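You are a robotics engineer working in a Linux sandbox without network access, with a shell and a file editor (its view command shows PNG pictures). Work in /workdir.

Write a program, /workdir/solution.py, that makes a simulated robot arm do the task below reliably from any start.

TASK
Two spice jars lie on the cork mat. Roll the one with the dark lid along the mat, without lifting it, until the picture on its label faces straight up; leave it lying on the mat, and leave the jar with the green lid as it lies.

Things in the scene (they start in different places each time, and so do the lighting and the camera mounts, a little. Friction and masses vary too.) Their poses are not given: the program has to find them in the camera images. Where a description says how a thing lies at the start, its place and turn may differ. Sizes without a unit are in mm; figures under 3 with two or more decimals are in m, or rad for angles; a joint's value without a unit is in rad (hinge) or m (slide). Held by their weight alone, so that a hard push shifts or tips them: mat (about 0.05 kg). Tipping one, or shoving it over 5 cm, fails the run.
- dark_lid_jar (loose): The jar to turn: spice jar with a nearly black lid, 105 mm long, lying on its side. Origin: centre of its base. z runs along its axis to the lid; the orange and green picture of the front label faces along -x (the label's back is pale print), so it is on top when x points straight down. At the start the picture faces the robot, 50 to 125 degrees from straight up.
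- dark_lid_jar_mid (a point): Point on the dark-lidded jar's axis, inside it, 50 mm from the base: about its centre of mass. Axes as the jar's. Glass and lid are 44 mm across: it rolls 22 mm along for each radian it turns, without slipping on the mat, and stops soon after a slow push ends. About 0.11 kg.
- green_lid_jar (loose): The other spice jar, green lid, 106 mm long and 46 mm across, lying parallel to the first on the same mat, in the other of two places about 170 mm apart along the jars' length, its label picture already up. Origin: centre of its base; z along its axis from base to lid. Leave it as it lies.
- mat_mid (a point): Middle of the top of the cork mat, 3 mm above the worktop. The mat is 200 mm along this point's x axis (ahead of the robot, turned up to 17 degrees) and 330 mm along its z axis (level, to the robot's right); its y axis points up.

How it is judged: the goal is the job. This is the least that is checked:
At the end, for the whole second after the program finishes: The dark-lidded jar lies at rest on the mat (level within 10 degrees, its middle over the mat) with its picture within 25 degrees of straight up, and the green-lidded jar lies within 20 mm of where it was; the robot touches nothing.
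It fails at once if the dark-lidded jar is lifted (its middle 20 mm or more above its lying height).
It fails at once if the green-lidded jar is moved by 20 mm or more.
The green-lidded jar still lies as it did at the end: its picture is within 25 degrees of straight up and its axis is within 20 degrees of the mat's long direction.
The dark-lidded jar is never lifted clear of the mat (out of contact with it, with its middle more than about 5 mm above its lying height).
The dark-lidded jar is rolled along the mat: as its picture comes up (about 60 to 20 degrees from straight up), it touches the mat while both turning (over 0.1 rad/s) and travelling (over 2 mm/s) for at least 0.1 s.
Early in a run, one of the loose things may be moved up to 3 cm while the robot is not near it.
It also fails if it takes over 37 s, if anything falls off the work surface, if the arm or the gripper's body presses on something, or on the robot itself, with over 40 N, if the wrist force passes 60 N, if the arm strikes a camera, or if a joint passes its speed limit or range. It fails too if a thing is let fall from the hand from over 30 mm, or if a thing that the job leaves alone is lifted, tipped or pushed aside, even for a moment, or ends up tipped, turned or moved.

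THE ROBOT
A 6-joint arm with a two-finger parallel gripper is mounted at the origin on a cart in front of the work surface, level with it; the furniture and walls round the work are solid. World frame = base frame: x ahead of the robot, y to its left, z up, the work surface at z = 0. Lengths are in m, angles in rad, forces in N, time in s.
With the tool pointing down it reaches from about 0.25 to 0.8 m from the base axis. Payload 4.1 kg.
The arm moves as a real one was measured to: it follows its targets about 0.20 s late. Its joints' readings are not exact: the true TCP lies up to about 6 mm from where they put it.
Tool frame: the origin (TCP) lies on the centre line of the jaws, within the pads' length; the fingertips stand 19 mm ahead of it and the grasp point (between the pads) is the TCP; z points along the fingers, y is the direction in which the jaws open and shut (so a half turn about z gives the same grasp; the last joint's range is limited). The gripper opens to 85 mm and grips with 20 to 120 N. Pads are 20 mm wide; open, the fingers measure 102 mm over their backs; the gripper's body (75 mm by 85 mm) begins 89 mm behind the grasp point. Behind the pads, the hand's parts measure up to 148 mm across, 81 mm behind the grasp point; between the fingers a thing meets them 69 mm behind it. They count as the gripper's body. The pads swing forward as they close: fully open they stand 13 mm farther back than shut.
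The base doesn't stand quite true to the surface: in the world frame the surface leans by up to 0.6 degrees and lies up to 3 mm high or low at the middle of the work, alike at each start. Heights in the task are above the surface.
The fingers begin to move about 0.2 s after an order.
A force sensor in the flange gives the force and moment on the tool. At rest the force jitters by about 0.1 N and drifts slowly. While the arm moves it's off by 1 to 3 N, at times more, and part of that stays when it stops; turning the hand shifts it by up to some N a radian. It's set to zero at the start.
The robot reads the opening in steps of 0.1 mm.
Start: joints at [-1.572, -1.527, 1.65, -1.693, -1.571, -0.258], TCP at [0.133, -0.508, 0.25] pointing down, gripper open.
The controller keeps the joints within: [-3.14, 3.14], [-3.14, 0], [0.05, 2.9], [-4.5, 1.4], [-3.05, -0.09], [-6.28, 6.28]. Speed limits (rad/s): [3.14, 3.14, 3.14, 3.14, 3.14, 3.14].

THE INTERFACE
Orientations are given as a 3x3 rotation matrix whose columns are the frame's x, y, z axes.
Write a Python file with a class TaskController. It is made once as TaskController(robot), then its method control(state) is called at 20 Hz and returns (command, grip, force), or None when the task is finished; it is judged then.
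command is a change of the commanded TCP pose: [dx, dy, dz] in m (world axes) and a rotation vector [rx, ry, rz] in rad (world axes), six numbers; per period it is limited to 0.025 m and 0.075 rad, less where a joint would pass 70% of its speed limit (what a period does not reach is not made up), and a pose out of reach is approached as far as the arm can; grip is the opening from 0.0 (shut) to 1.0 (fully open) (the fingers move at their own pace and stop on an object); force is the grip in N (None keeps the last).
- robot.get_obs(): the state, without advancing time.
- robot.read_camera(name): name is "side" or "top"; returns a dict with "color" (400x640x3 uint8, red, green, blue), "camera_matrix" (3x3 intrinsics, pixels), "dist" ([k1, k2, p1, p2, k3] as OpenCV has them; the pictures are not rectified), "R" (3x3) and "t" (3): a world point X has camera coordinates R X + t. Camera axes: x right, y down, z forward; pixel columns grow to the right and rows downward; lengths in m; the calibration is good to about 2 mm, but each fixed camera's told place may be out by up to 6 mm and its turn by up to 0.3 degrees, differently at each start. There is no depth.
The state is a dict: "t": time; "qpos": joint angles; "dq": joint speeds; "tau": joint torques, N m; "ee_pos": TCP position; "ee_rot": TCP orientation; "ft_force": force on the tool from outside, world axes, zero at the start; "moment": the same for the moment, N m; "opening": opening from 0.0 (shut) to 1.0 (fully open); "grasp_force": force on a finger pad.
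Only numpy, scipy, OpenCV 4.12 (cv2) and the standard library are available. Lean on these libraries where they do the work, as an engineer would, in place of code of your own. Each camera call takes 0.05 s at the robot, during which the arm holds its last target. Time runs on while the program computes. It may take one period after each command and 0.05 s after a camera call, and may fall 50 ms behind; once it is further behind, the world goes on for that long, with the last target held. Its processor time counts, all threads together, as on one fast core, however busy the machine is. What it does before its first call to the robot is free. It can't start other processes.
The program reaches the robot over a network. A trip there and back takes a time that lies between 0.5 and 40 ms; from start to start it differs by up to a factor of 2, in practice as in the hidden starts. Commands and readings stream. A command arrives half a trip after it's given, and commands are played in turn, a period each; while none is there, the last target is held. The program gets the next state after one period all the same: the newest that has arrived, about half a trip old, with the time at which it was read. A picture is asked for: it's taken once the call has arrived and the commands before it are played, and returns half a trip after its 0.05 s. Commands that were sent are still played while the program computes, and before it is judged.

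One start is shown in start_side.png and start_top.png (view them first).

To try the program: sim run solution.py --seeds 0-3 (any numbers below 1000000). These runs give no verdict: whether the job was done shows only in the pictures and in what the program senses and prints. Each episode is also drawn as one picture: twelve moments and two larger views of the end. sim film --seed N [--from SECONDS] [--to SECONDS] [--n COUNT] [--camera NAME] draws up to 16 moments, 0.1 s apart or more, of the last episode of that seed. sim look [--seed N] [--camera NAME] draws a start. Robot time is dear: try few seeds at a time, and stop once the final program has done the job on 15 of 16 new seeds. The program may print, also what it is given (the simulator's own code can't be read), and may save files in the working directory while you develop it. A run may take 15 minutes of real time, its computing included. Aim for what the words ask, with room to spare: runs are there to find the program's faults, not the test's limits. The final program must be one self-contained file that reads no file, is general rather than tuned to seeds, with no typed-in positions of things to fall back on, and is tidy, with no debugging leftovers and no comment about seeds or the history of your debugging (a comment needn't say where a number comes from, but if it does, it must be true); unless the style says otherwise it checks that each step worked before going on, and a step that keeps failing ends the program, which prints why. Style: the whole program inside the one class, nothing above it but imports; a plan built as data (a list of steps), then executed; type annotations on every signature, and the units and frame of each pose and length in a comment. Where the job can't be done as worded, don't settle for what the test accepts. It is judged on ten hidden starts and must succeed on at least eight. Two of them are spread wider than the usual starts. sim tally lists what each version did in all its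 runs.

View /workdir/start_side.png

View /workdir/start_top.png

```bash
cd /workdir; ls -la; sim --help; sim run --help; sim look --help; sim film --help; nproc; python3 -c "import cv2,scipy;print(cv2.__version__,scipy.__version__)"
```

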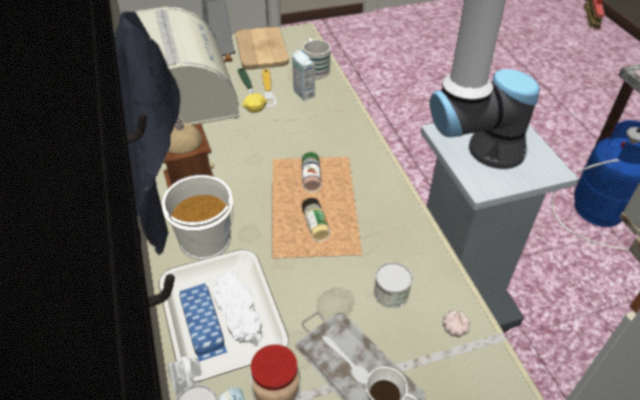

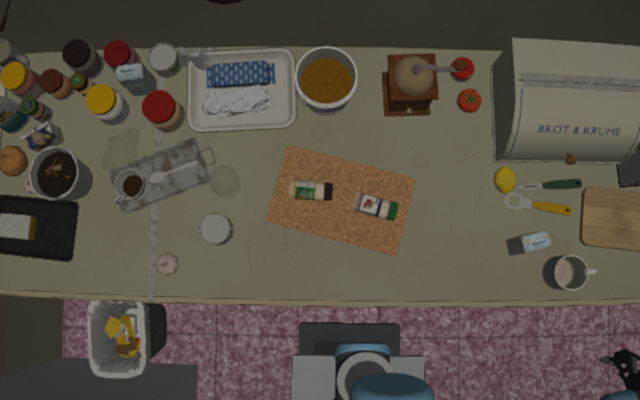

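```text
total 756
drwxr-xr-x  3 agent agent   4096 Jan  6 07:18 .
drwxr-xr-x 23 root  root    4096 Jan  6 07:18 ..
drwxr-xr-x  2 agent agent   4096 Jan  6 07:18 pics
-rw-r--r--  1 agent agent 425573 Jan  1  1970 start_side.png
-rw-r--r--  1 agent agent 333925 Jan  1  1970 start_top.png
usage: sim [-h] {run,look,film,tally} ...

positional arguments:
  {run,look,film,tally}

options:
  -h, --help            show this help message and exit
usage: sim run [-h] [--seeds SEEDS] [--film] program

positional arguments:
  program

options:
  -h, --help     show this help message and exit
  --seeds SEEDS
  --film
usage: sim look [-h] [--seed SEED] [--camera CAMERA]

options:
  -h, --help       show this help message and exit
  --seed SEED
  --camera CAMERA
usage: sim film [-h] [--seed SEED] [--from START] [--to STOP] [--n N]
                [--camera CAMERA]

options:
  -h, --help       show this help message and exit
  --seed SEED
  --from START
  --to STOP
  --n N
  --camera CAMERA
4
4.12.0 1.16.1
```

```bash
cd /workdir; mkdir -p data; cat > cap.py <<'E'
import numpy as np, pickle, time, os
class TaskController:
    def __init__(s, robot):
        s.r=robot
    def control(s, st):
        d={n:[s.r.read_camera(n) for _ in range(3)] for n in('top','side')}
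        d['st']=st
        k=len(os.listdir('data'))
        pickle.dump(d,open(f'data/c{k}.pkl','wb'))
        print(k)
        if k==0:
            print(st)
            for n in ('top','side'):
                c=d[n][0]; print({a:b for a,b in c.items() if a!='color'}, -c['R'].T@c['t'])
        return None
E
time sim run cap.py --seeds 0-5; ls pics data; sim tally
```

```text
seed 0: ran (1.63 s)
  peaks (forces smoothed over 0.04 s; joint_speed as a share of its limit): {'wrist_N': 0.03, 'joint_speed': 0.0}
  printed:
    1
seed 1: ran (1.63 s)
  peaks (forces smoothed over 0.04 s; joint_speed as a share of its limit): {'wrist_N': 0.03, 'joint_speed': 0.0}
  printed:
    0
    {'t': 0.0, 'qpos': array([-1.572096, -1.527096,  1.649604, -1.6932  , -1.5708  , -0.258096]), 'dq': array([-1.32804398e-04,  5.32773465e-05, -1.99251329e-04, -2.12731783e-04,
            6.61839119e-04,  6.42055334e-04]), 'tau': array([-1.07927639e-01, -2.44126972e+01, -2.30223721e+01, -2.55022362e+00,
           -9.30017581e-03,  6.89933228e-03]), 'ee_pos': array([ 0.13333911, -0.50777232,  0.25015472]), 'ee_rot': array([[ 2.53983240e-01, -9.67208620e-01, -3.53761130e-06],
           [-9.67208614e-01, -2.53983239e-01,  1.04331481e-04],
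           [-1.01808801e-04, -2.30768394e-05, -9.99999995e-01]]), 'ft_force': array([0., 0., 0.]), 'moment': array([0.01407523, 0.00938294, 0.0053037 ]), 'grasp_force': 0.0, 'opening': 1.000526932084309}
    {'camera_matrix': array([[559.92847019,   0.        , 321.95574987],
           [  0.        , 559.92847019, 198.63628563],
           [  0.        ,   0.        ,   1.        ]]), 'dist': array([-0.17754782,  0.        ,  0.        ,  0.        ,  0.        ]), 'R': array([[-0.01925192, -0.99980998, -0.00306056],
           [-0.99622931,  0.0194418 , -0.08455279],
           [ 0.08459623,  0.00142122, -0.9964143 ]]), 't': array([0.09066199, 0.48487465, 1.31657906])} [0.37341413 0.07934678 1.35313318]
    {'camera_matrix': array([[579.60687562,   0.        , 320.10021829],
           [  0.        , 579.60687562, 201.22435225],
           [  0.        ,   0.        ,   1.        ]]), 'dist': array([-0.0389281,  0.       ,  0.       ,  0.       ,  0.       ]), 'R': array([[-0.94304551,  0.33265162, -0.00284085],
           [ 0.2377811 ,  0.66807242, -0.70508112],
           [-0.23264848, -0.66559908, -0.70912096]]), 't': array([ 0.44636698, -0.13077538,  1.54594734])} [0.8117026  0.96786386 1.00532448]
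seed 2: ran (1.63 s)
  peaks (forces smoothed over 0.04 s; joint_speed as a share of its limit): {'wrist_N': 0.03, 'joint_speed': 0.0}
  printed:
    3
seed 3: ran (1.65 s)
  peaks (forces smoothed over 0.04 s; joint_speed as a share of its limit): {'wrist_N': 0.03, 'joint_speed': 0.0}
  printed:
    2
seed 4: ran (1.63 s)
  peaks (forces smoothed over 0.04 s; joint_speed as a share of its limit): {'wrist_N': 0.03, 'joint_speed': 0.0}
  printed:
    4
seed 5: ran (1.63 s)
  peaks (forces smoothed over 0.04 s; joint_speed as a share of its limit): {'wrist_N': 0.03, 'joint_speed': 0.0}
  printed:
    5
6 run
data:
c0.pkl
c1.pkl
c2.pkl
c3.pkl
c4.pkl
c5.pkl

pics:
version 1, cap.py: 6 runs, on seeds 0-5; peak wrist force 0 N, highest fall 0 mm, largest shift of a thing to be left alone 0 mm
The program as it stands hasn't run.

real	0m18.782s
user	0m0.042s
sys	0m0.008s
```

```bash
cd /workdir; cat > rect.py <<'E'
import numpy as np, cv2, pickle, sys, glob
def proj(c,P):
    return cv2.projectPoints(P.reshape(-1,3).astype(float),cv2.Rodrigues(c['R'])[0],c['t'],c['camera_matrix'],c['dist'])[0].reshape(P.shape[:-1]+(2,)).astype(np.float32)
def rect(c,img,z=0.025,res=0.001):
    xs=np.arange(0.72,0.3,-res); ys=np.arange(0.28,-0.28,-res)
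    Y,X=np.meshgrid(ys,xs)
    uv=proj(c,np.dstack([X,Y,X*0+z]))
    return cv2.remap(img,uv,None,cv2.INTER_CUBIC)
if __name__=='__main__':
  rows=[]
  for f in sorted(glob.glob('data/c*.pkl')):
    d=pickle.load(open(f,'rb'))
    r=[]
    for n in('top','side'):
        c=d[n][0]
        print(n,-c['R'].T@c['t'], np.std(c['color'].astype(float)-d[n][1]['color']))
        r.append(rect(c,c['color']))
    rows.append(np.hstack(r))
  cv2.imwrite('a.png',np.vstack(rows[:3])[...,::-1]);cv2.imwrite('b.png',np.vstack(rows[3:6])[...,::-1])
E
python3 rect.py
```

View /workdir/a.png

View /workdir/b.png

```text
top [0.37341413 0.07934678 1.35313318] 1.2745838711901543
side [0.8117026  0.96786386 1.00532448] 3.4703550113824955
top [0.37364061 0.09000108 1.35770236] 1.2466939876772178
side [0.79410642 0.96305838 0.98209316] 3.1002375290959097
top [0.37495056 0.07120567 1.37685365] 1.264795478498621
side [0.79372936 0.96042054 0.99705887] 3.272549646181887
top [0.35970329 0.07159099 1.38194911] 1.2785625815346888
side [0.81677872 0.96285077 1.00036817] 3.619927567236577
top [0.37529639 0.07857254 1.34965226] 1.296267784474214
side [0.80166857 0.96913619 1.00646235] 3.276066031966726
top [0.34870338 0.07788642 1.38106298] 1.3213968534416198
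side [0.82365425 0.95861903 0.99011794] 3.7666875720669966
```

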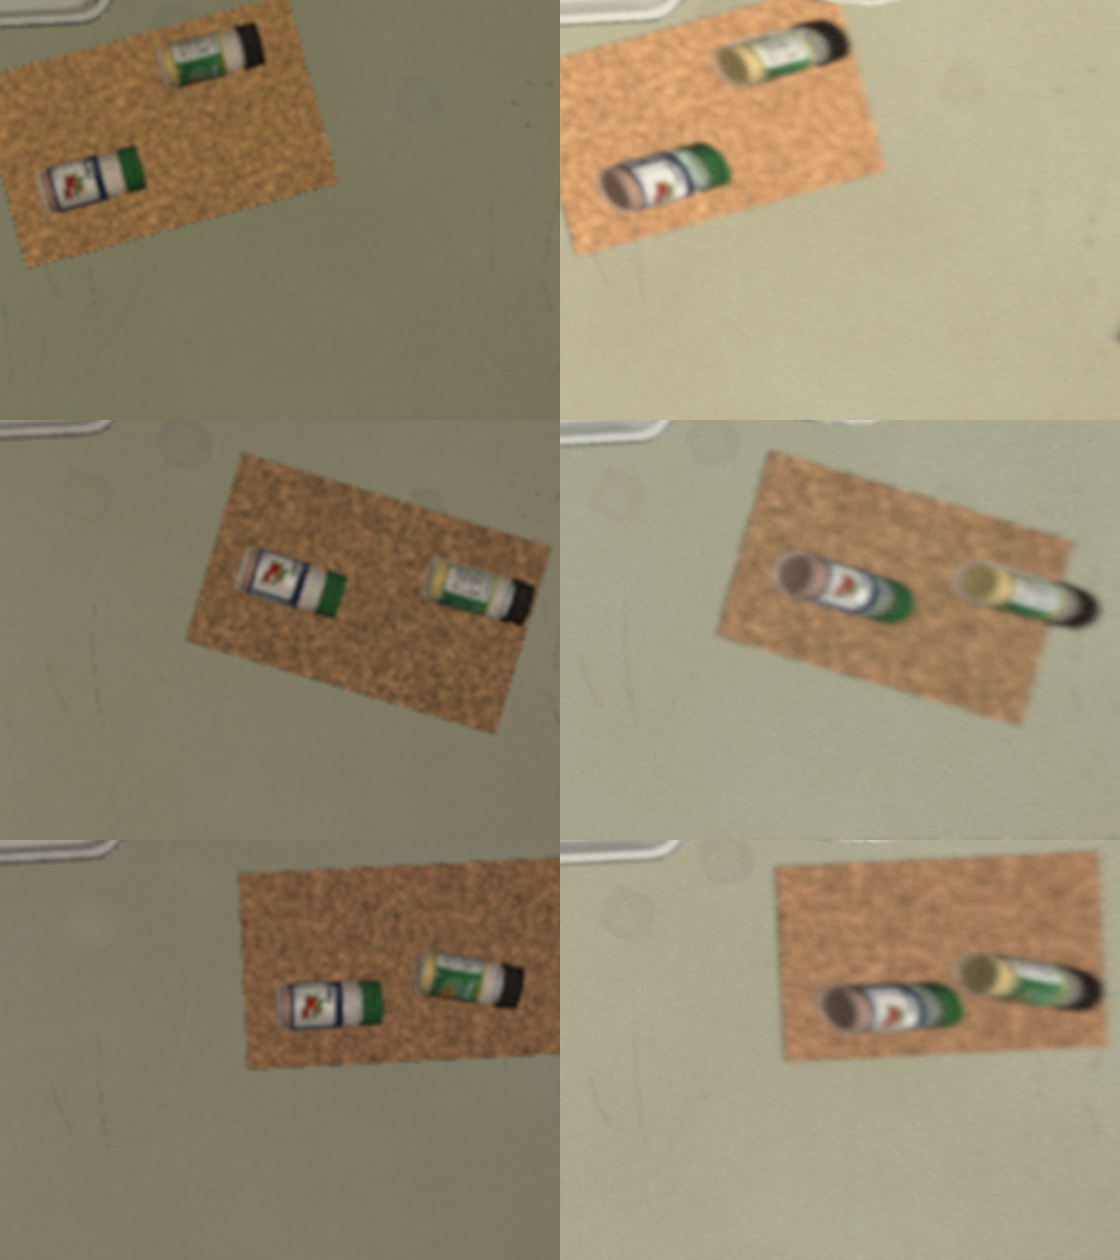

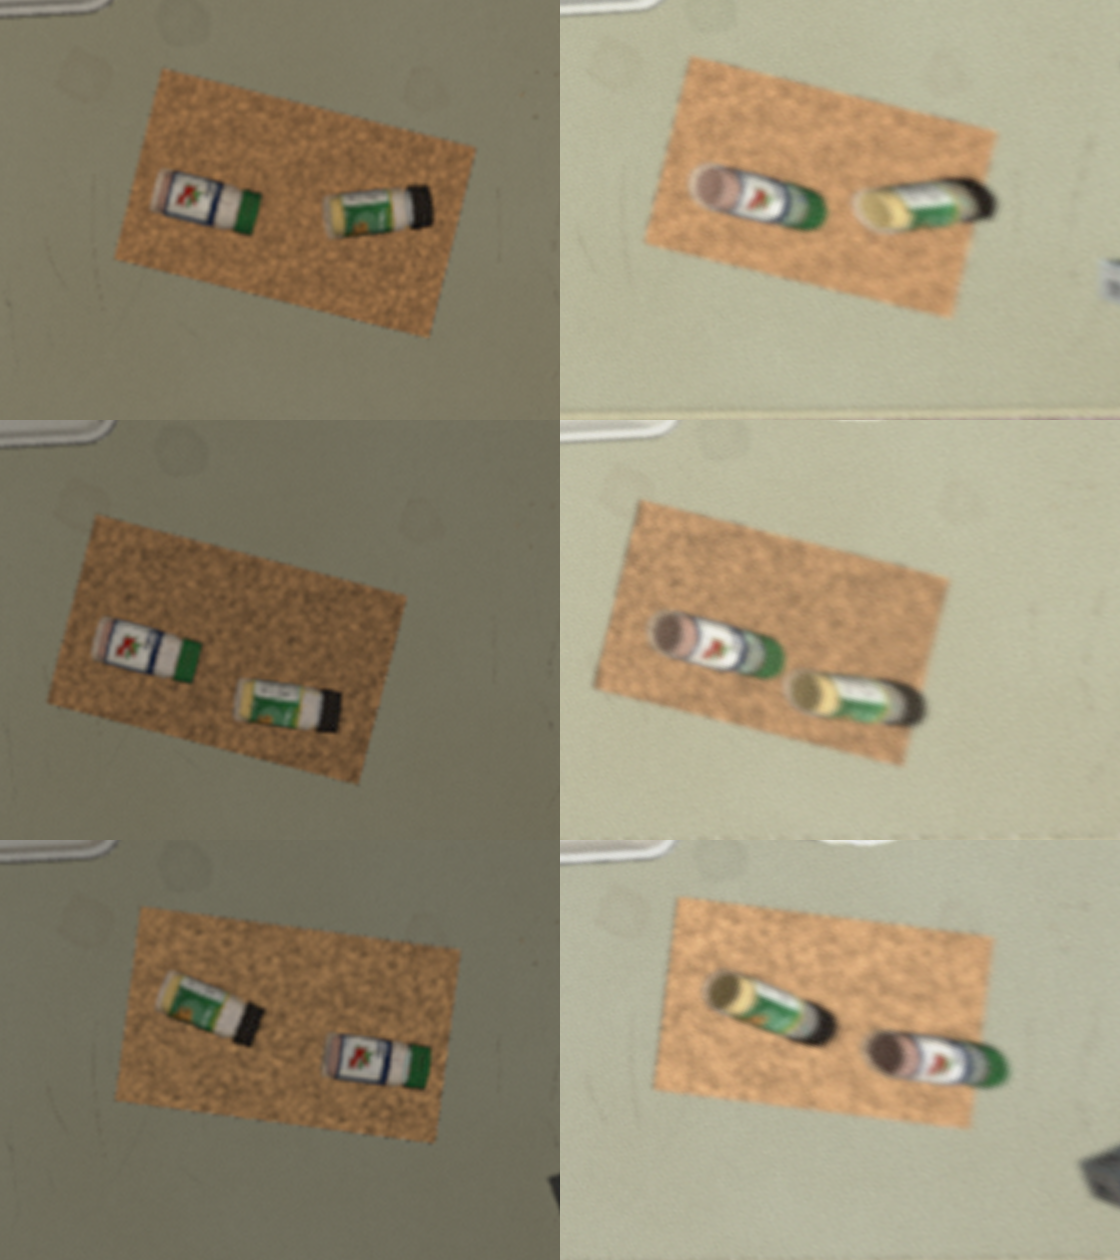

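```bash
cd /workdir; cat > z.py <<'E'
from rect import *
cs=[(210,57),(478,170),(468,138),(378,212),(288,285),(210,168)]
rows=[]
for k,(u,v) in enumerate(cs):
    d=pickle.load(open(f'data/c{k}.pkl','rb'));r=[]
    for n in('top','side'):
        c=d[n][0]; img=np.mean([e['color'] for e in d[n]],0).astype(np.float32)
        xs=0.72-v/1000-np.arange(-.04,.04,.00025); ys=0.28-u/1000-np.arange(-.085,.085,.00025)
        Y,X=np.meshgrid(ys,xs)
        o=cv2.remap(img,proj(c,np.dstack([X,Y,X*0+.025])),None,cv2.INTER_CUBIC)
        r.append(np.clip(o*(1.5 if n=='top' else 1),0,255))
    rows.append(np.hstack(r))
cv2.imwrite('a.png',np.vstack(rows)[...,::-1])
E
python3 z.py; time sim look --seed 10 --camera top; ls . pics
```

View /workdir/a.png

```text
picture: /workdir/pics/look_1.png
.:
a.png
b.png
cap.py
data
pics
rect.py
start_side.png
start_top.png
z.py

pics:
look_1.png
[ WARN:0@1.269] global loadsave.cpp:1063 imwrite_ Unsupported depth image for selected encoder is fallbacked to CV_8U.

real	0m3.399s
user	0m0.027s
sys	0m0.008s
```

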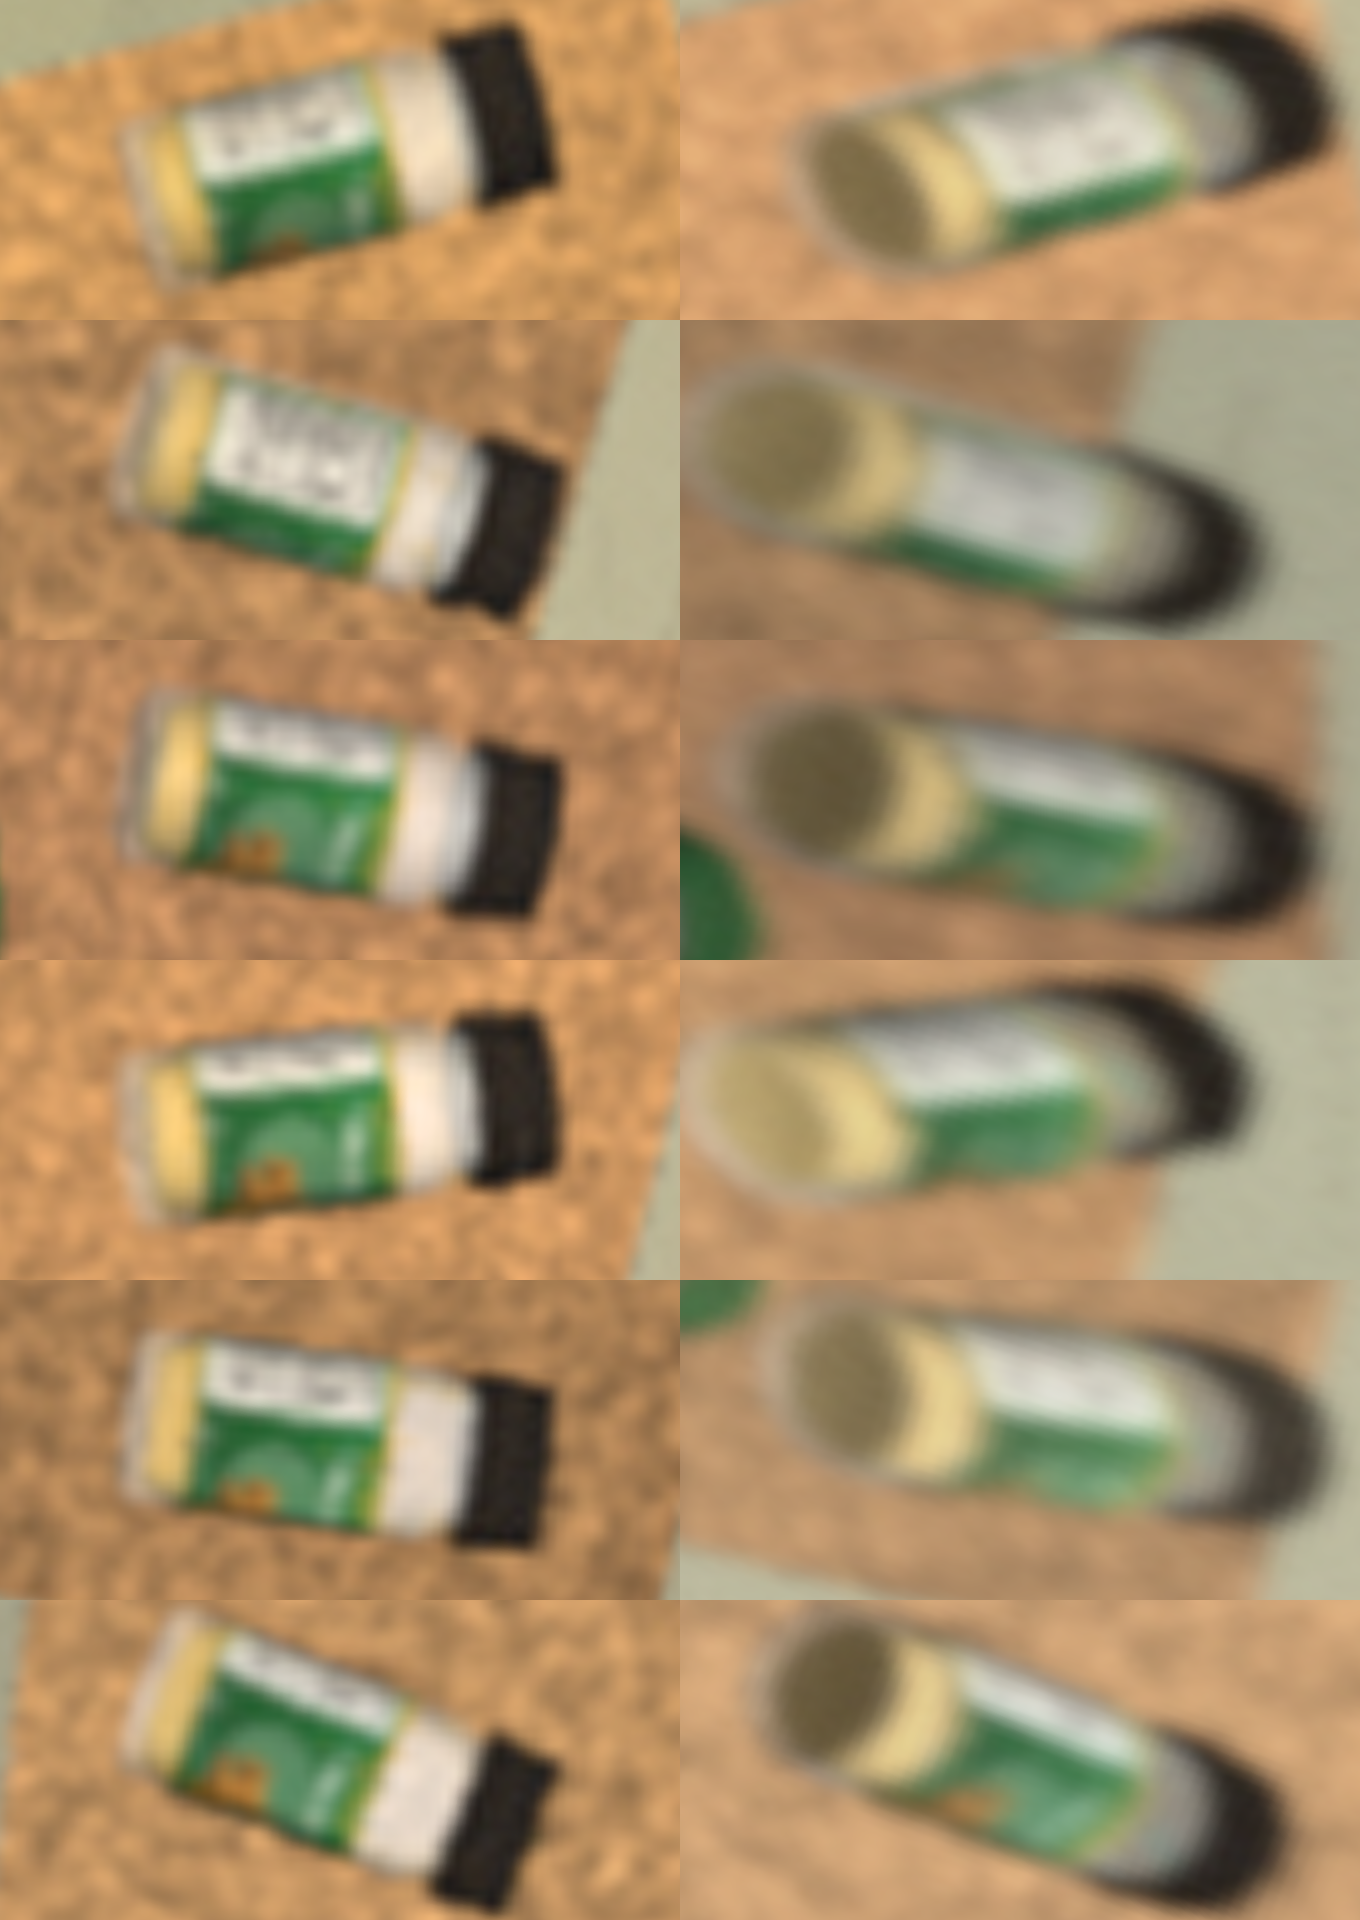

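```bash
cd /workdir; cat > per.py <<'E'
import numpy as np, cv2
from scipy.optimize import least_squares
R=0.022; ZA=0.025
def proj(c,P):
    q=P@c['R'].T+c['t']; n=q[...,:2]/q[...,2:]
    r2=(n*n).sum(-1,keepdims=True); n=n*(1+c['dist'][0]*r2)
    K=c['camera_matrix']
    return (n*np.diag(K)[:2]+K[:2,2]).astype(np.float32)
def plan(c,z):
    xs=np.arange(.25,.85,.002); ys=np.arange(-.45,.45,.002)
    X,Y=np.meshgrid(xs,ys,indexing='ij'); P=np.dstack([X,Y,X*0+z])
    return cv2.remap(c['color'],proj(c,P),None,cv2.INTER_LINEAR).astype(np.float32),P[...,:2]
def mat(c):
    im,P=plan(c,.003); s=cv2.blur(im,(3,3)); t=s.sum(2)+1
    m=(((s[...,0]-s[...,1])/t>.07)&((s[...,1]-s[...,2])/t>.03)).astype(np.uint8)
    m=cv2.morphologyEx(m,cv2.MORPH_OPEN,np.ones((5,5),np.uint8))
    n,l,st,_=cv2.connectedComponentsWithStats(m); k=1+st[1:,4].argmax()
    rc=cv2.minAreaRect(P[l==k].astype(np.float32))
    (cx,cy),(w,h),a=rc; a=np.radians(a)
    if w>h: w,h,a=h,w,a-np.pi/2
    a=(a+np.pi/2)%np.pi-np.pi/2
    return np.array([cx,cy]),a,(w,h),np.median(im[l==k],0)
def coarse(c,M):
    ctr,a,_,cork=M
    im,P=plan(c,ZA+.01); d=P-ctr
    ins=(abs(d@[np.cos(a),np.sin(a)])<.125)&(abs(d@[-np.sin(a),np.cos(a)])<.2)
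    m=((im.max(2)<.4*cork[0])&ins).astype(np.uint8)
    m=cv2.morphologyEx(m,cv2.MORPH_OPEN,np.ones((4,4),np.uint8))
    n,l,st,_=cv2.connectedComponentsWithStats(m); k=1+st[1:,4].argmax()
    p=P[l==k]; lid=p.mean(0); ax=np.linalg.eigh(np.cov(p.T))[1][:,0]
    pale=lambda q: im[np.linalg.norm(P-q,axis=2)<.007][:,2].mean()
    if pale(lid+.02*ax)>pale(lid-.02*ax): ax=-ax
    return np.r_[lid-.045*ax,np.arctan2(ax[1],ax[0])],st[1:,4]
if __name__=='__main__':
    import pickle,glob
    for f in sorted(glob.glob('data/c*.pkl')):
        c=pickle.load(open(f,'rb'))['top'][0]; M=mat(c); j,ar=coarse(c,M)
        a=M[1];d=j[:2]-M[0]
        print(M, j[:2],np.degrees(j[2]),ar,'rel',d@[np.cos(a),np.sin(a)],d@[-np.sin(a),np.cos(a)])
E
python3 per.py
cat > exp_body.py <<'E'
import pickle
from scipy.spatial.transform import Rotation as Ro
class TaskController:
    def __init__(s,robot):
        s.r=robot; s.st=robot.get_obs(); s.p=s.st['ee_pos'].copy(); s.R=s.st['ee_rot'].copy(); s.g=s.run(); s.log=[]; s.pics=[]; s.grip=1.0
    def control(s,st):
        s.st=st; s.log.append((st['t'],*st['ee_pos'],*st['ft_force'],*s.p,st['opening']))
        try: return next(s.g),s.grip,20
        except StopIteration:
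            pickle.dump(dict(log=s.log,pics=s.pics),open(f'data/e_{s.tag}.pkl','wb')); return None
    def step(s,dp,dr=np.zeros(3)):
        s.p=s.p+dp; s.R=Ro.from_rotvec(dr).as_matrix()@s.R
        return np.r_[dp,dr]
    def move(s,p,Rm=None,v=.3):
        dp=p-s.p; dr=np.zeros(3) if Rm is None else Ro.from_matrix(Rm@s.R.T).as_rotvec()
        n=int(max(np.linalg.norm(dp)/v,np.linalg.norm(dr)/.8)*20*1.2)+4
        u=np.diff((1-np.cos(np.linspace(0,np.pi,n+1)))/2)
        for k in u: yield s.step(dp*k,dr*k)
    def wait(s,n):
        for _ in range(n): yield np.zeros(6)
    def snap(s,tag):
        d={n:s.r.read_camera(n) for n in('top','side')}; d['tag']=tag; d['st']=s.st; s.pics.append(d); return d
    def run(s):
        d=s.snap('start'); M=mat(d['top']); j,_=coarse(d['top'],M); print(j); s.tag='%03d'%(j[0]*1000)
        s.grip=.35
        ax=np.array([np.cos(j[2]),np.sin(j[2]),0]); f=np.cross([0,0,1],ax); f*=np.sign(f[0])
        z=np.array([0,0,-1.]); y=np.cross(z,f); y*=np.sign(y@s.R[:,1]-1e-3*y[1]) 
        Rm=np.c_[np.cross(y,z),y,z]
        yield from s.move(np.array([.36,-.25,.25]),Rm); yield from s.wait(6)
        d=s.snap('stage'); j,_=coarse(d['top'],M); print(j,s.st['qpos'])
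        c=np.r_[j[:2],0]; b=c-f*.05
        yield from s.move(b+[0,0,.1]); yield from s.move(b+[0,0,.04],v=.1); yield from s.wait(8)
        s.snap('low'); f0=s.st['ft_force'][2]
        while s.st['ft_force'][2]-f0<3 and s.p[2]>.005: yield s.step(np.array([0,0,-.0004]))
        print('touch',s.st['ee_pos'],s.p,s.st['ft_force'],s.st['opening'])
        zt=s.st['ee_pos'][2]
        yield from s.move(np.r_[s.p[:2],zt+.008])
        for k in range(4):
            yield from s.move(s.p+f*(.033 if k==0 else .018),v=.025); yield from s.wait(8)
            s.snap('push'); q=s.p.copy()
            yield from s.move(q-f*.015,v=.2)
            yield from s.move(q-f*.16+[0,0,.04]); yield from s.wait(5)
            s.snap('look')
            if k<3:
                yield from s.move(q-f*.015); yield from s.move(q,v=.05)
E
(sed '/^if __name__/,$d' per.py; cat exp_body.py) > exp.py; sim run exp.py --seeds 4
```

```text
(array([0.59274721, 0.12464786]), np.float64(0.26704995969105205), (0.19873443245887756, 0.3280756175518036), array([137., 102.,  62.], dtype=float32)) [0.66573388 0.07559314] -78.91901275734214 [162] rel 0.05745464371858103 -0.06657614925873563
(array([ 0.54994458, -0.0909832 ]), np.float64(-0.2942342930313335), (0.19813306629657745, 0.3276503384113312), array([118.,  88.,  58.], dtype=float32)) [ 0.55093214 -0.19275753] -107.07132784798722 [151] rel 0.030460406508134835 -0.09711413025720035
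(array([ 0.60068524, -0.12786229]), np.float64(0.051237080521874034), (0.19876444339752197, 0.3285938799381256), array([120.,  88.,  60.], dtype=float32)) [ 0.58219881 -0.18314983] -100.44622947714198 [151] rel -0.021293705137024034 -0.0542682044954865
(array([ 0.51989478, -0.01625083]), np.float64(-0.24695492788304763), (0.19942425191402435, 0.32966849207878113), array([135.,  99.,  63.], dtype=float32)) [ 0.51099797 -0.09335162] -84.93791011882611 [159] rel 0.010220578492634157 -0.07693649058436124
(array([0.49300075, 0.05306135]), np.float64(-0.25580860692701624), (0.19745096564292908, 0.32685229182243347), array([113.,  84.,  55.], dtype=float32)) [ 0.43638392 -0.00265488] -97.781465421759 [158] rel -0.04067670625685358 -0.0682288008975219
(array([ 0.53843689, -0.00904825]), np.float64(-0.13322663090203135), (0.19769638776779175, 0.32717788219451904), array([127.,  96.,  64.], dtype=float32)) [0.5509706  0.07618604] -110.51531193425596 [150] rel 0.0011007233874811217 0.08614386906374447
seed 4: ran (26.42 s)
  peaks (forces smoothed over 0.04 s; joint_speed as a share of its limit): {'wrist_N': 32.99, 'joint_speed': 0.33}
  printed:
    [ 0.43638392 -0.00265488 -1.70660852]
    [ 0.43638733 -0.00270295 -1.70692918] [-0.91956  -1.742208  1.850172 -1.678776 -1.570776 -0.780948]
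    touch [0.38692828 0.00407155 0.01773025] [0.38684774 0.0040668  0.016     ] [-2.20634159  1.32320633 15.0287742 ] 0.35011709601873536
seed 4 drawn, picture: /workdir/pics/film_7_4.png
1 run
```

View /workdir/pics/film_7_4.png

```bash
cd /workdir; cat > v.py <<'E'
from per import *
import pickle,sys
import matplotlib; matplotlib.use('Agg'); import matplotlib.pyplot as plt
E
python3 v.py; cat > v.py <<'E'
from per import *
import pickle,sys
d=pickle.load(open(sys.argv[1],'rb')); M=mat(d['pics'][0]['top']); j0,_=coarse(d['pics'][0]['top'],M)
rows=[]
for p in d['pics'][1:]:
    r=[]
    if p['tag'] in('look','stage'): print(coarse(p['top'],M),p['st']['ee_pos'])
    for n in('top','side'):
        xs=j0[0]+.03-np.arange(-.08,.08,.0005); ys=j0[1]-np.arange(-.09,.09,.0005)
        Y,X=np.meshgrid(ys,xs); c=p[n]
        o=cv2.remap(c['color'],proj(c,np.dstack([X,Y,X*0+.025])),None,cv2.INTER_CUBIC)
        r.append(cv2.convertScaleAbs(o,alpha=1.5 if n=='top' else 1))
    rows.append(np.hstack(r))
cv2.imwrite('a.png',np.vstack([np.hstack(rows[i:i+2]) for i in range(0,len(rows)-1,2)])[...,::-1])
L=np.array(d['log']); np.set_printoptions(suppress=True,precision=4,linewidth=150)
i=np.argmax(L[:,6]); print(L[i-10:i+8]); print(L[i+8:i+130:4])
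E
python3 v.py data/e_436.pkl
```

View /workdir/a.png

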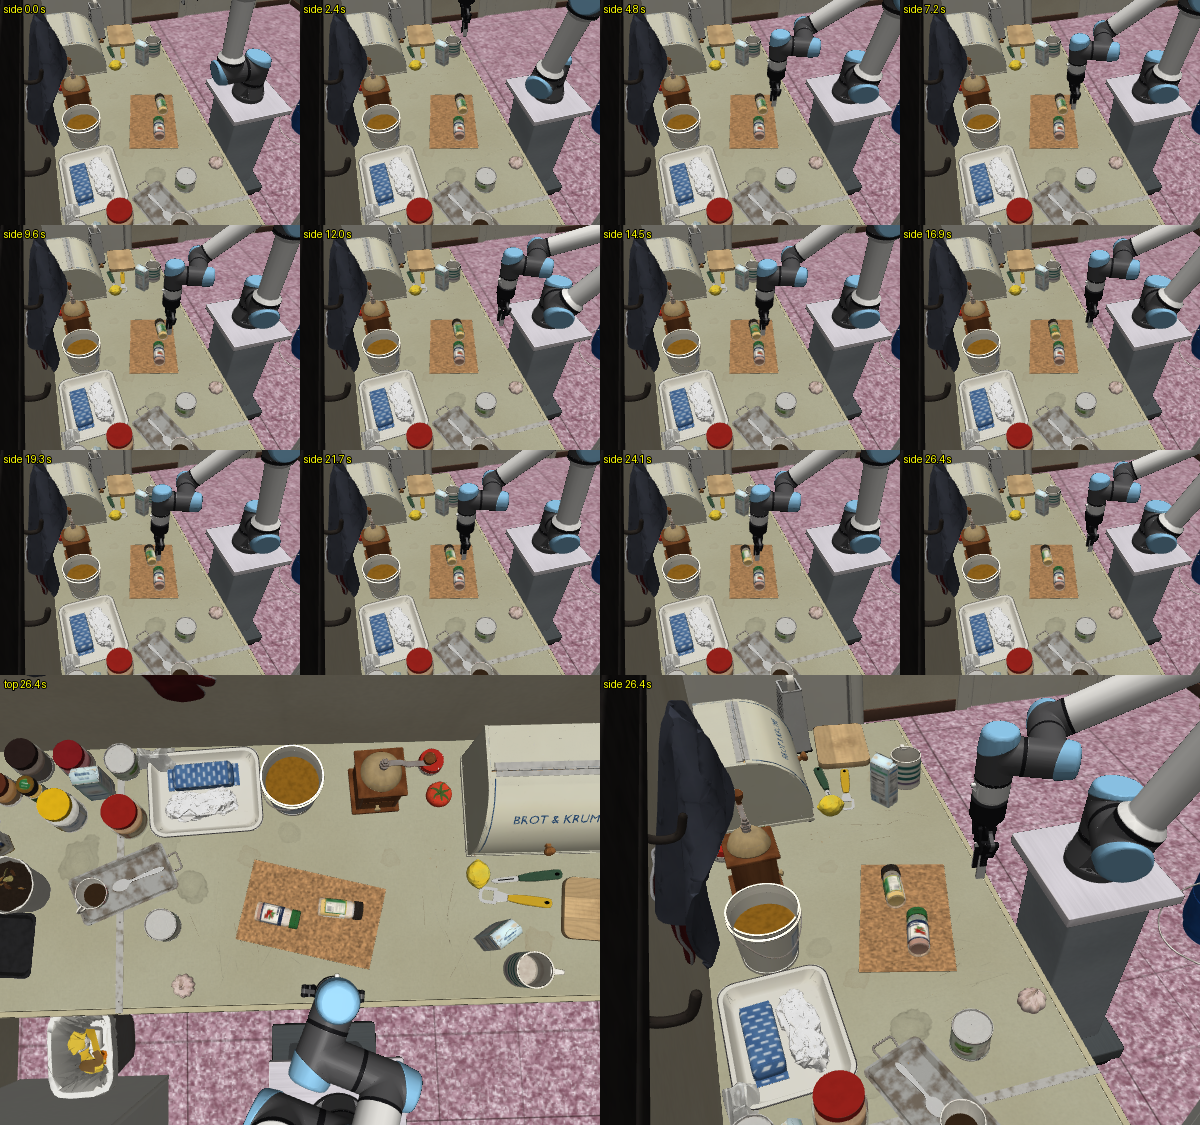

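```text
(array([ 0.43638733, -0.00270295, -1.70692918]), array([157], dtype=int32)) [ 0.35949097 -0.25060597  0.25000746]
(array([ 0.44869073, -0.00433263, -1.70614949]), array([152], dtype=int32)) [0.2639976  0.02069668 0.06539295]
(array([ 0.46674227, -0.00664175, -1.71018509]), array([151], dtype=int32)) [0.28184329 0.01827857 0.06538185]
(array([ 0.48553821, -0.00916232, -1.73640143]), array([150], dtype=int32)) [0.29969499 0.01585354 0.06537966]
(array([ 0.50210132, -0.01176241, -1.71307688]), array([143], dtype=int32)) [0.31753487 0.013437   0.06536158]
[[  7.8417   0.3868   0.0041   0.0208   3.6173  -0.6574  -0.0129   0.3868   0.0041   0.0192   0.3501]
 [  7.8917   0.3869   0.0041   0.0204   3.8251  -0.3676  -0.2377   0.3868   0.0041   0.0188   0.3501]
 [  7.9417   0.3868   0.0041   0.02     3.236   -0.1253   0.1989   0.3868   0.0041   0.0184   0.3501]
 [  7.9917   0.3868   0.0041   0.0196   3.1686  -0.0114   0.1      0.3868   0.0041   0.018    0.3501]
 [  8.0417   0.3868   0.0041   0.0192   3.2895  -0.3456  -0.0241   0.3868   0.0041   0.0176   0.3501]
 [  8.0917   0.3868   0.0041   0.0188   3.0967  -0.7169  -0.2509   0.3868   0.0041   0.0172   0.3501]
 [  8.1417   0.3868   0.0041   0.0184   3.3619  -0.8848   0.3201   0.3868   0.0041   0.0168   0.3501]
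 [  8.1917   0.3868   0.0041   0.018    3.2479  -0.7232   0.1206   0.3868   0.0041   0.0164   0.3501]
 [  8.2417   0.3869   0.0041   0.0177  -2.2063   1.3232  15.0288   0.3868   0.0041   0.016    0.3501]
 [  8.2917   0.387    0.0041   0.0176  -8.5216   2.7257  28.2679   0.3868   0.0041   0.0174   0.3501]
 [  8.3417   0.3871   0.0041   0.0175 -11.5527   3.1404  33.4821   0.3868   0.0041   0.0209   0.3501]
 [  8.3917   0.387    0.0041   0.0177  -5.4524   1.7008  16.7403   0.3868   0.0041   0.0243   0.3501]
 [  8.4417   0.3868   0.0041   0.0184   2.5136  -0.0591  -0.446    0.3868   0.0041   0.0257   0.3501]
 [  8.4917   0.3868   0.0041   0.02     2.5412  -0.0589  -0.0777   0.3869   0.0041   0.0257   0.3501]
 [  8.5417   0.3869   0.0041   0.0217   2.4251  -0.6801  -0.2288   0.3871   0.004    0.0257   0.3501]
 [  8.5917   0.3869   0.004    0.0231   2.7613  -1.5205  -0.6404   0.3874   0.004    0.0257   0.3501]
 [  8.6417   0.387    0.004    0.024    3.3938  -1.6658  -0.2891   0.3879   0.0039   0.0257   0.3501]
 [  8.6917   0.3872   0.004    0.0247   3.5385  -1.0058  -0.295    0.3885   0.0038   0.0257   0.3501]]
[[ 8.7417  0.3874  0.004   0.0251  2.9054 -1.1352 -0.7379  0.3892  0.0038  0.0257  0.3501]
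 [ 8.9417  0.3894  0.0037  0.0256  2.919  -0.8608 -0.5563  0.393   0.0032  0.0257  0.3501]
 [ 9.1417  0.3932  0.0032  0.0257  3.2074 -1.2563  0.7817  0.3981  0.0025  0.0257  0.3501]
 [ 9.3417  0.3982  0.0025  0.0257  2.6907 -1.0601  0.5468  0.4039  0.0017  0.0257  0.3501]
 [ 9.5417  0.4038  0.0017  0.0257  2.4338 -0.9415  0.7215  0.4096  0.001   0.0257  0.3501]
 [ 9.7417  0.4094  0.001   0.0257  2.7235 -1.5472  0.2273  0.4145  0.0003  0.0257  0.3501]
 [ 9.9417  0.4142  0.0003  0.0258  2.7623 -0.7491  0.4824  0.4179 -0.0002  0.0257  0.3501]
 [10.1417  0.4176 -0.0001  0.0257  2.6901 -0.58    0.2265  0.4195 -0.0004  0.0257  0.3501]
 [10.3417  0.4191 -0.0003  0.0257  2.3936 -1.0948  0.0396  0.4195 -0.0004  0.0257  0.3501]
 [10.5417  0.4195 -0.0004  0.0257  2.2177 -0.9312  0.5775  0.4195 -0.0004  0.0257  0.3501]
 [10.8583  0.4189 -0.0004  0.0257  3.0497 -0.7501  0.2274  0.4098  0.0009  0.0257  0.3501]
 [11.0583  0.41    0.0009  0.0258  3.0038  0.0319  0.2722  0.3992  0.0024  0.0273  0.3501]
 [11.2583  0.3953  0.0028  0.0287  4.0438 -0.4397 -0.0829  0.3603  0.0077  0.0381  0.3501]
 [11.4583  0.3573  0.0077  0.0401  4.5303 -0.2662 -0.1706  0.3054  0.0152  0.0534  0.3501]
 [11.6583  0.3071  0.0143  0.055   3.9166  0.4026 -0.1638  0.2665  0.0205  0.0642  0.3501]
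 [11.8583  0.2725  0.0193  0.0638  1.9645 -1.4485  0.3918  0.261   0.0213  0.0657  0.3501]
 [12.175   0.2616  0.0211  0.0657  3.3024 -0.4236  0.1105  0.2624  0.0211  0.0653  0.3501]
 [12.375   0.2665  0.0204  0.0644  2.3143 -1.0984  1.3625  0.2929  0.0169  0.0568  0.3501]
 [12.575   0.2968  0.0159  0.0571  2.1133 -0.3958 -0.0811  0.3469  0.0095  0.0418  0.3501]
 [12.775   0.3459  0.0089  0.0443  2.872  -1.1935  0.2041  0.3926  0.0033  0.0291  0.3501]
 [12.975   0.3871  0.0036  0.0318  3.7463 -0.5694  0.8054  0.405   0.0016  0.0257  0.3501]
 [13.175   0.4028  0.0018  0.0267  3.349  -0.5538 -0.5982  0.4111  0.0008  0.0257  0.3501]
 [13.375   0.411   0.0007  0.0259  2.2059 -0.156   0.5912  0.4184 -0.0002  0.0257  0.3501]
 [13.575   0.4173 -0.0001  0.0258  2.7821 -0.5542 -0.2663  0.4199 -0.0005  0.0257  0.3501]
 [13.775   0.4199 -0.0005  0.0257  2.3196 -0.7116 -0.2873  0.4229 -0.0009  0.0257  0.3501]
 [13.975   0.4231 -0.0009  0.0257  2.5405 -0.2315  0.3655  0.4278 -0.0015  0.0257  0.3501]
 [14.175   0.4278 -0.0015  0.0257  3.1356 -0.5295  0.106   0.4329 -0.0022  0.0257  0.3501]
 [14.375   0.4327 -0.0022  0.0257  2.5767 -0.7946  0.3276  0.4365 -0.0027  0.0257  0.3501]
 [14.575   0.436  -0.0027  0.0257  2.7488 -0.8478  0.3708  0.4374 -0.0028  0.0257  0.3501]
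 [14.775   0.4371 -0.0028  0.0257  2.7891 -1.2006  0.316   0.4374 -0.0028  0.0257  0.3501]
 [15.0917  0.4374 -0.0028  0.0257  2.6752 -1.3888  0.1325  0.436  -0.0026  0.0257  0.3501]]
Traceback (most recent call last):
  File "/workdir/v.py", line 3, in <module>
    import matplotlib; matplotlib.use('Agg'); import matplotlib.pyplot as plt
    ^^^^^^^^^^^^^^^^^
ModuleNotFoundError: No module named 'matplotlib'
```

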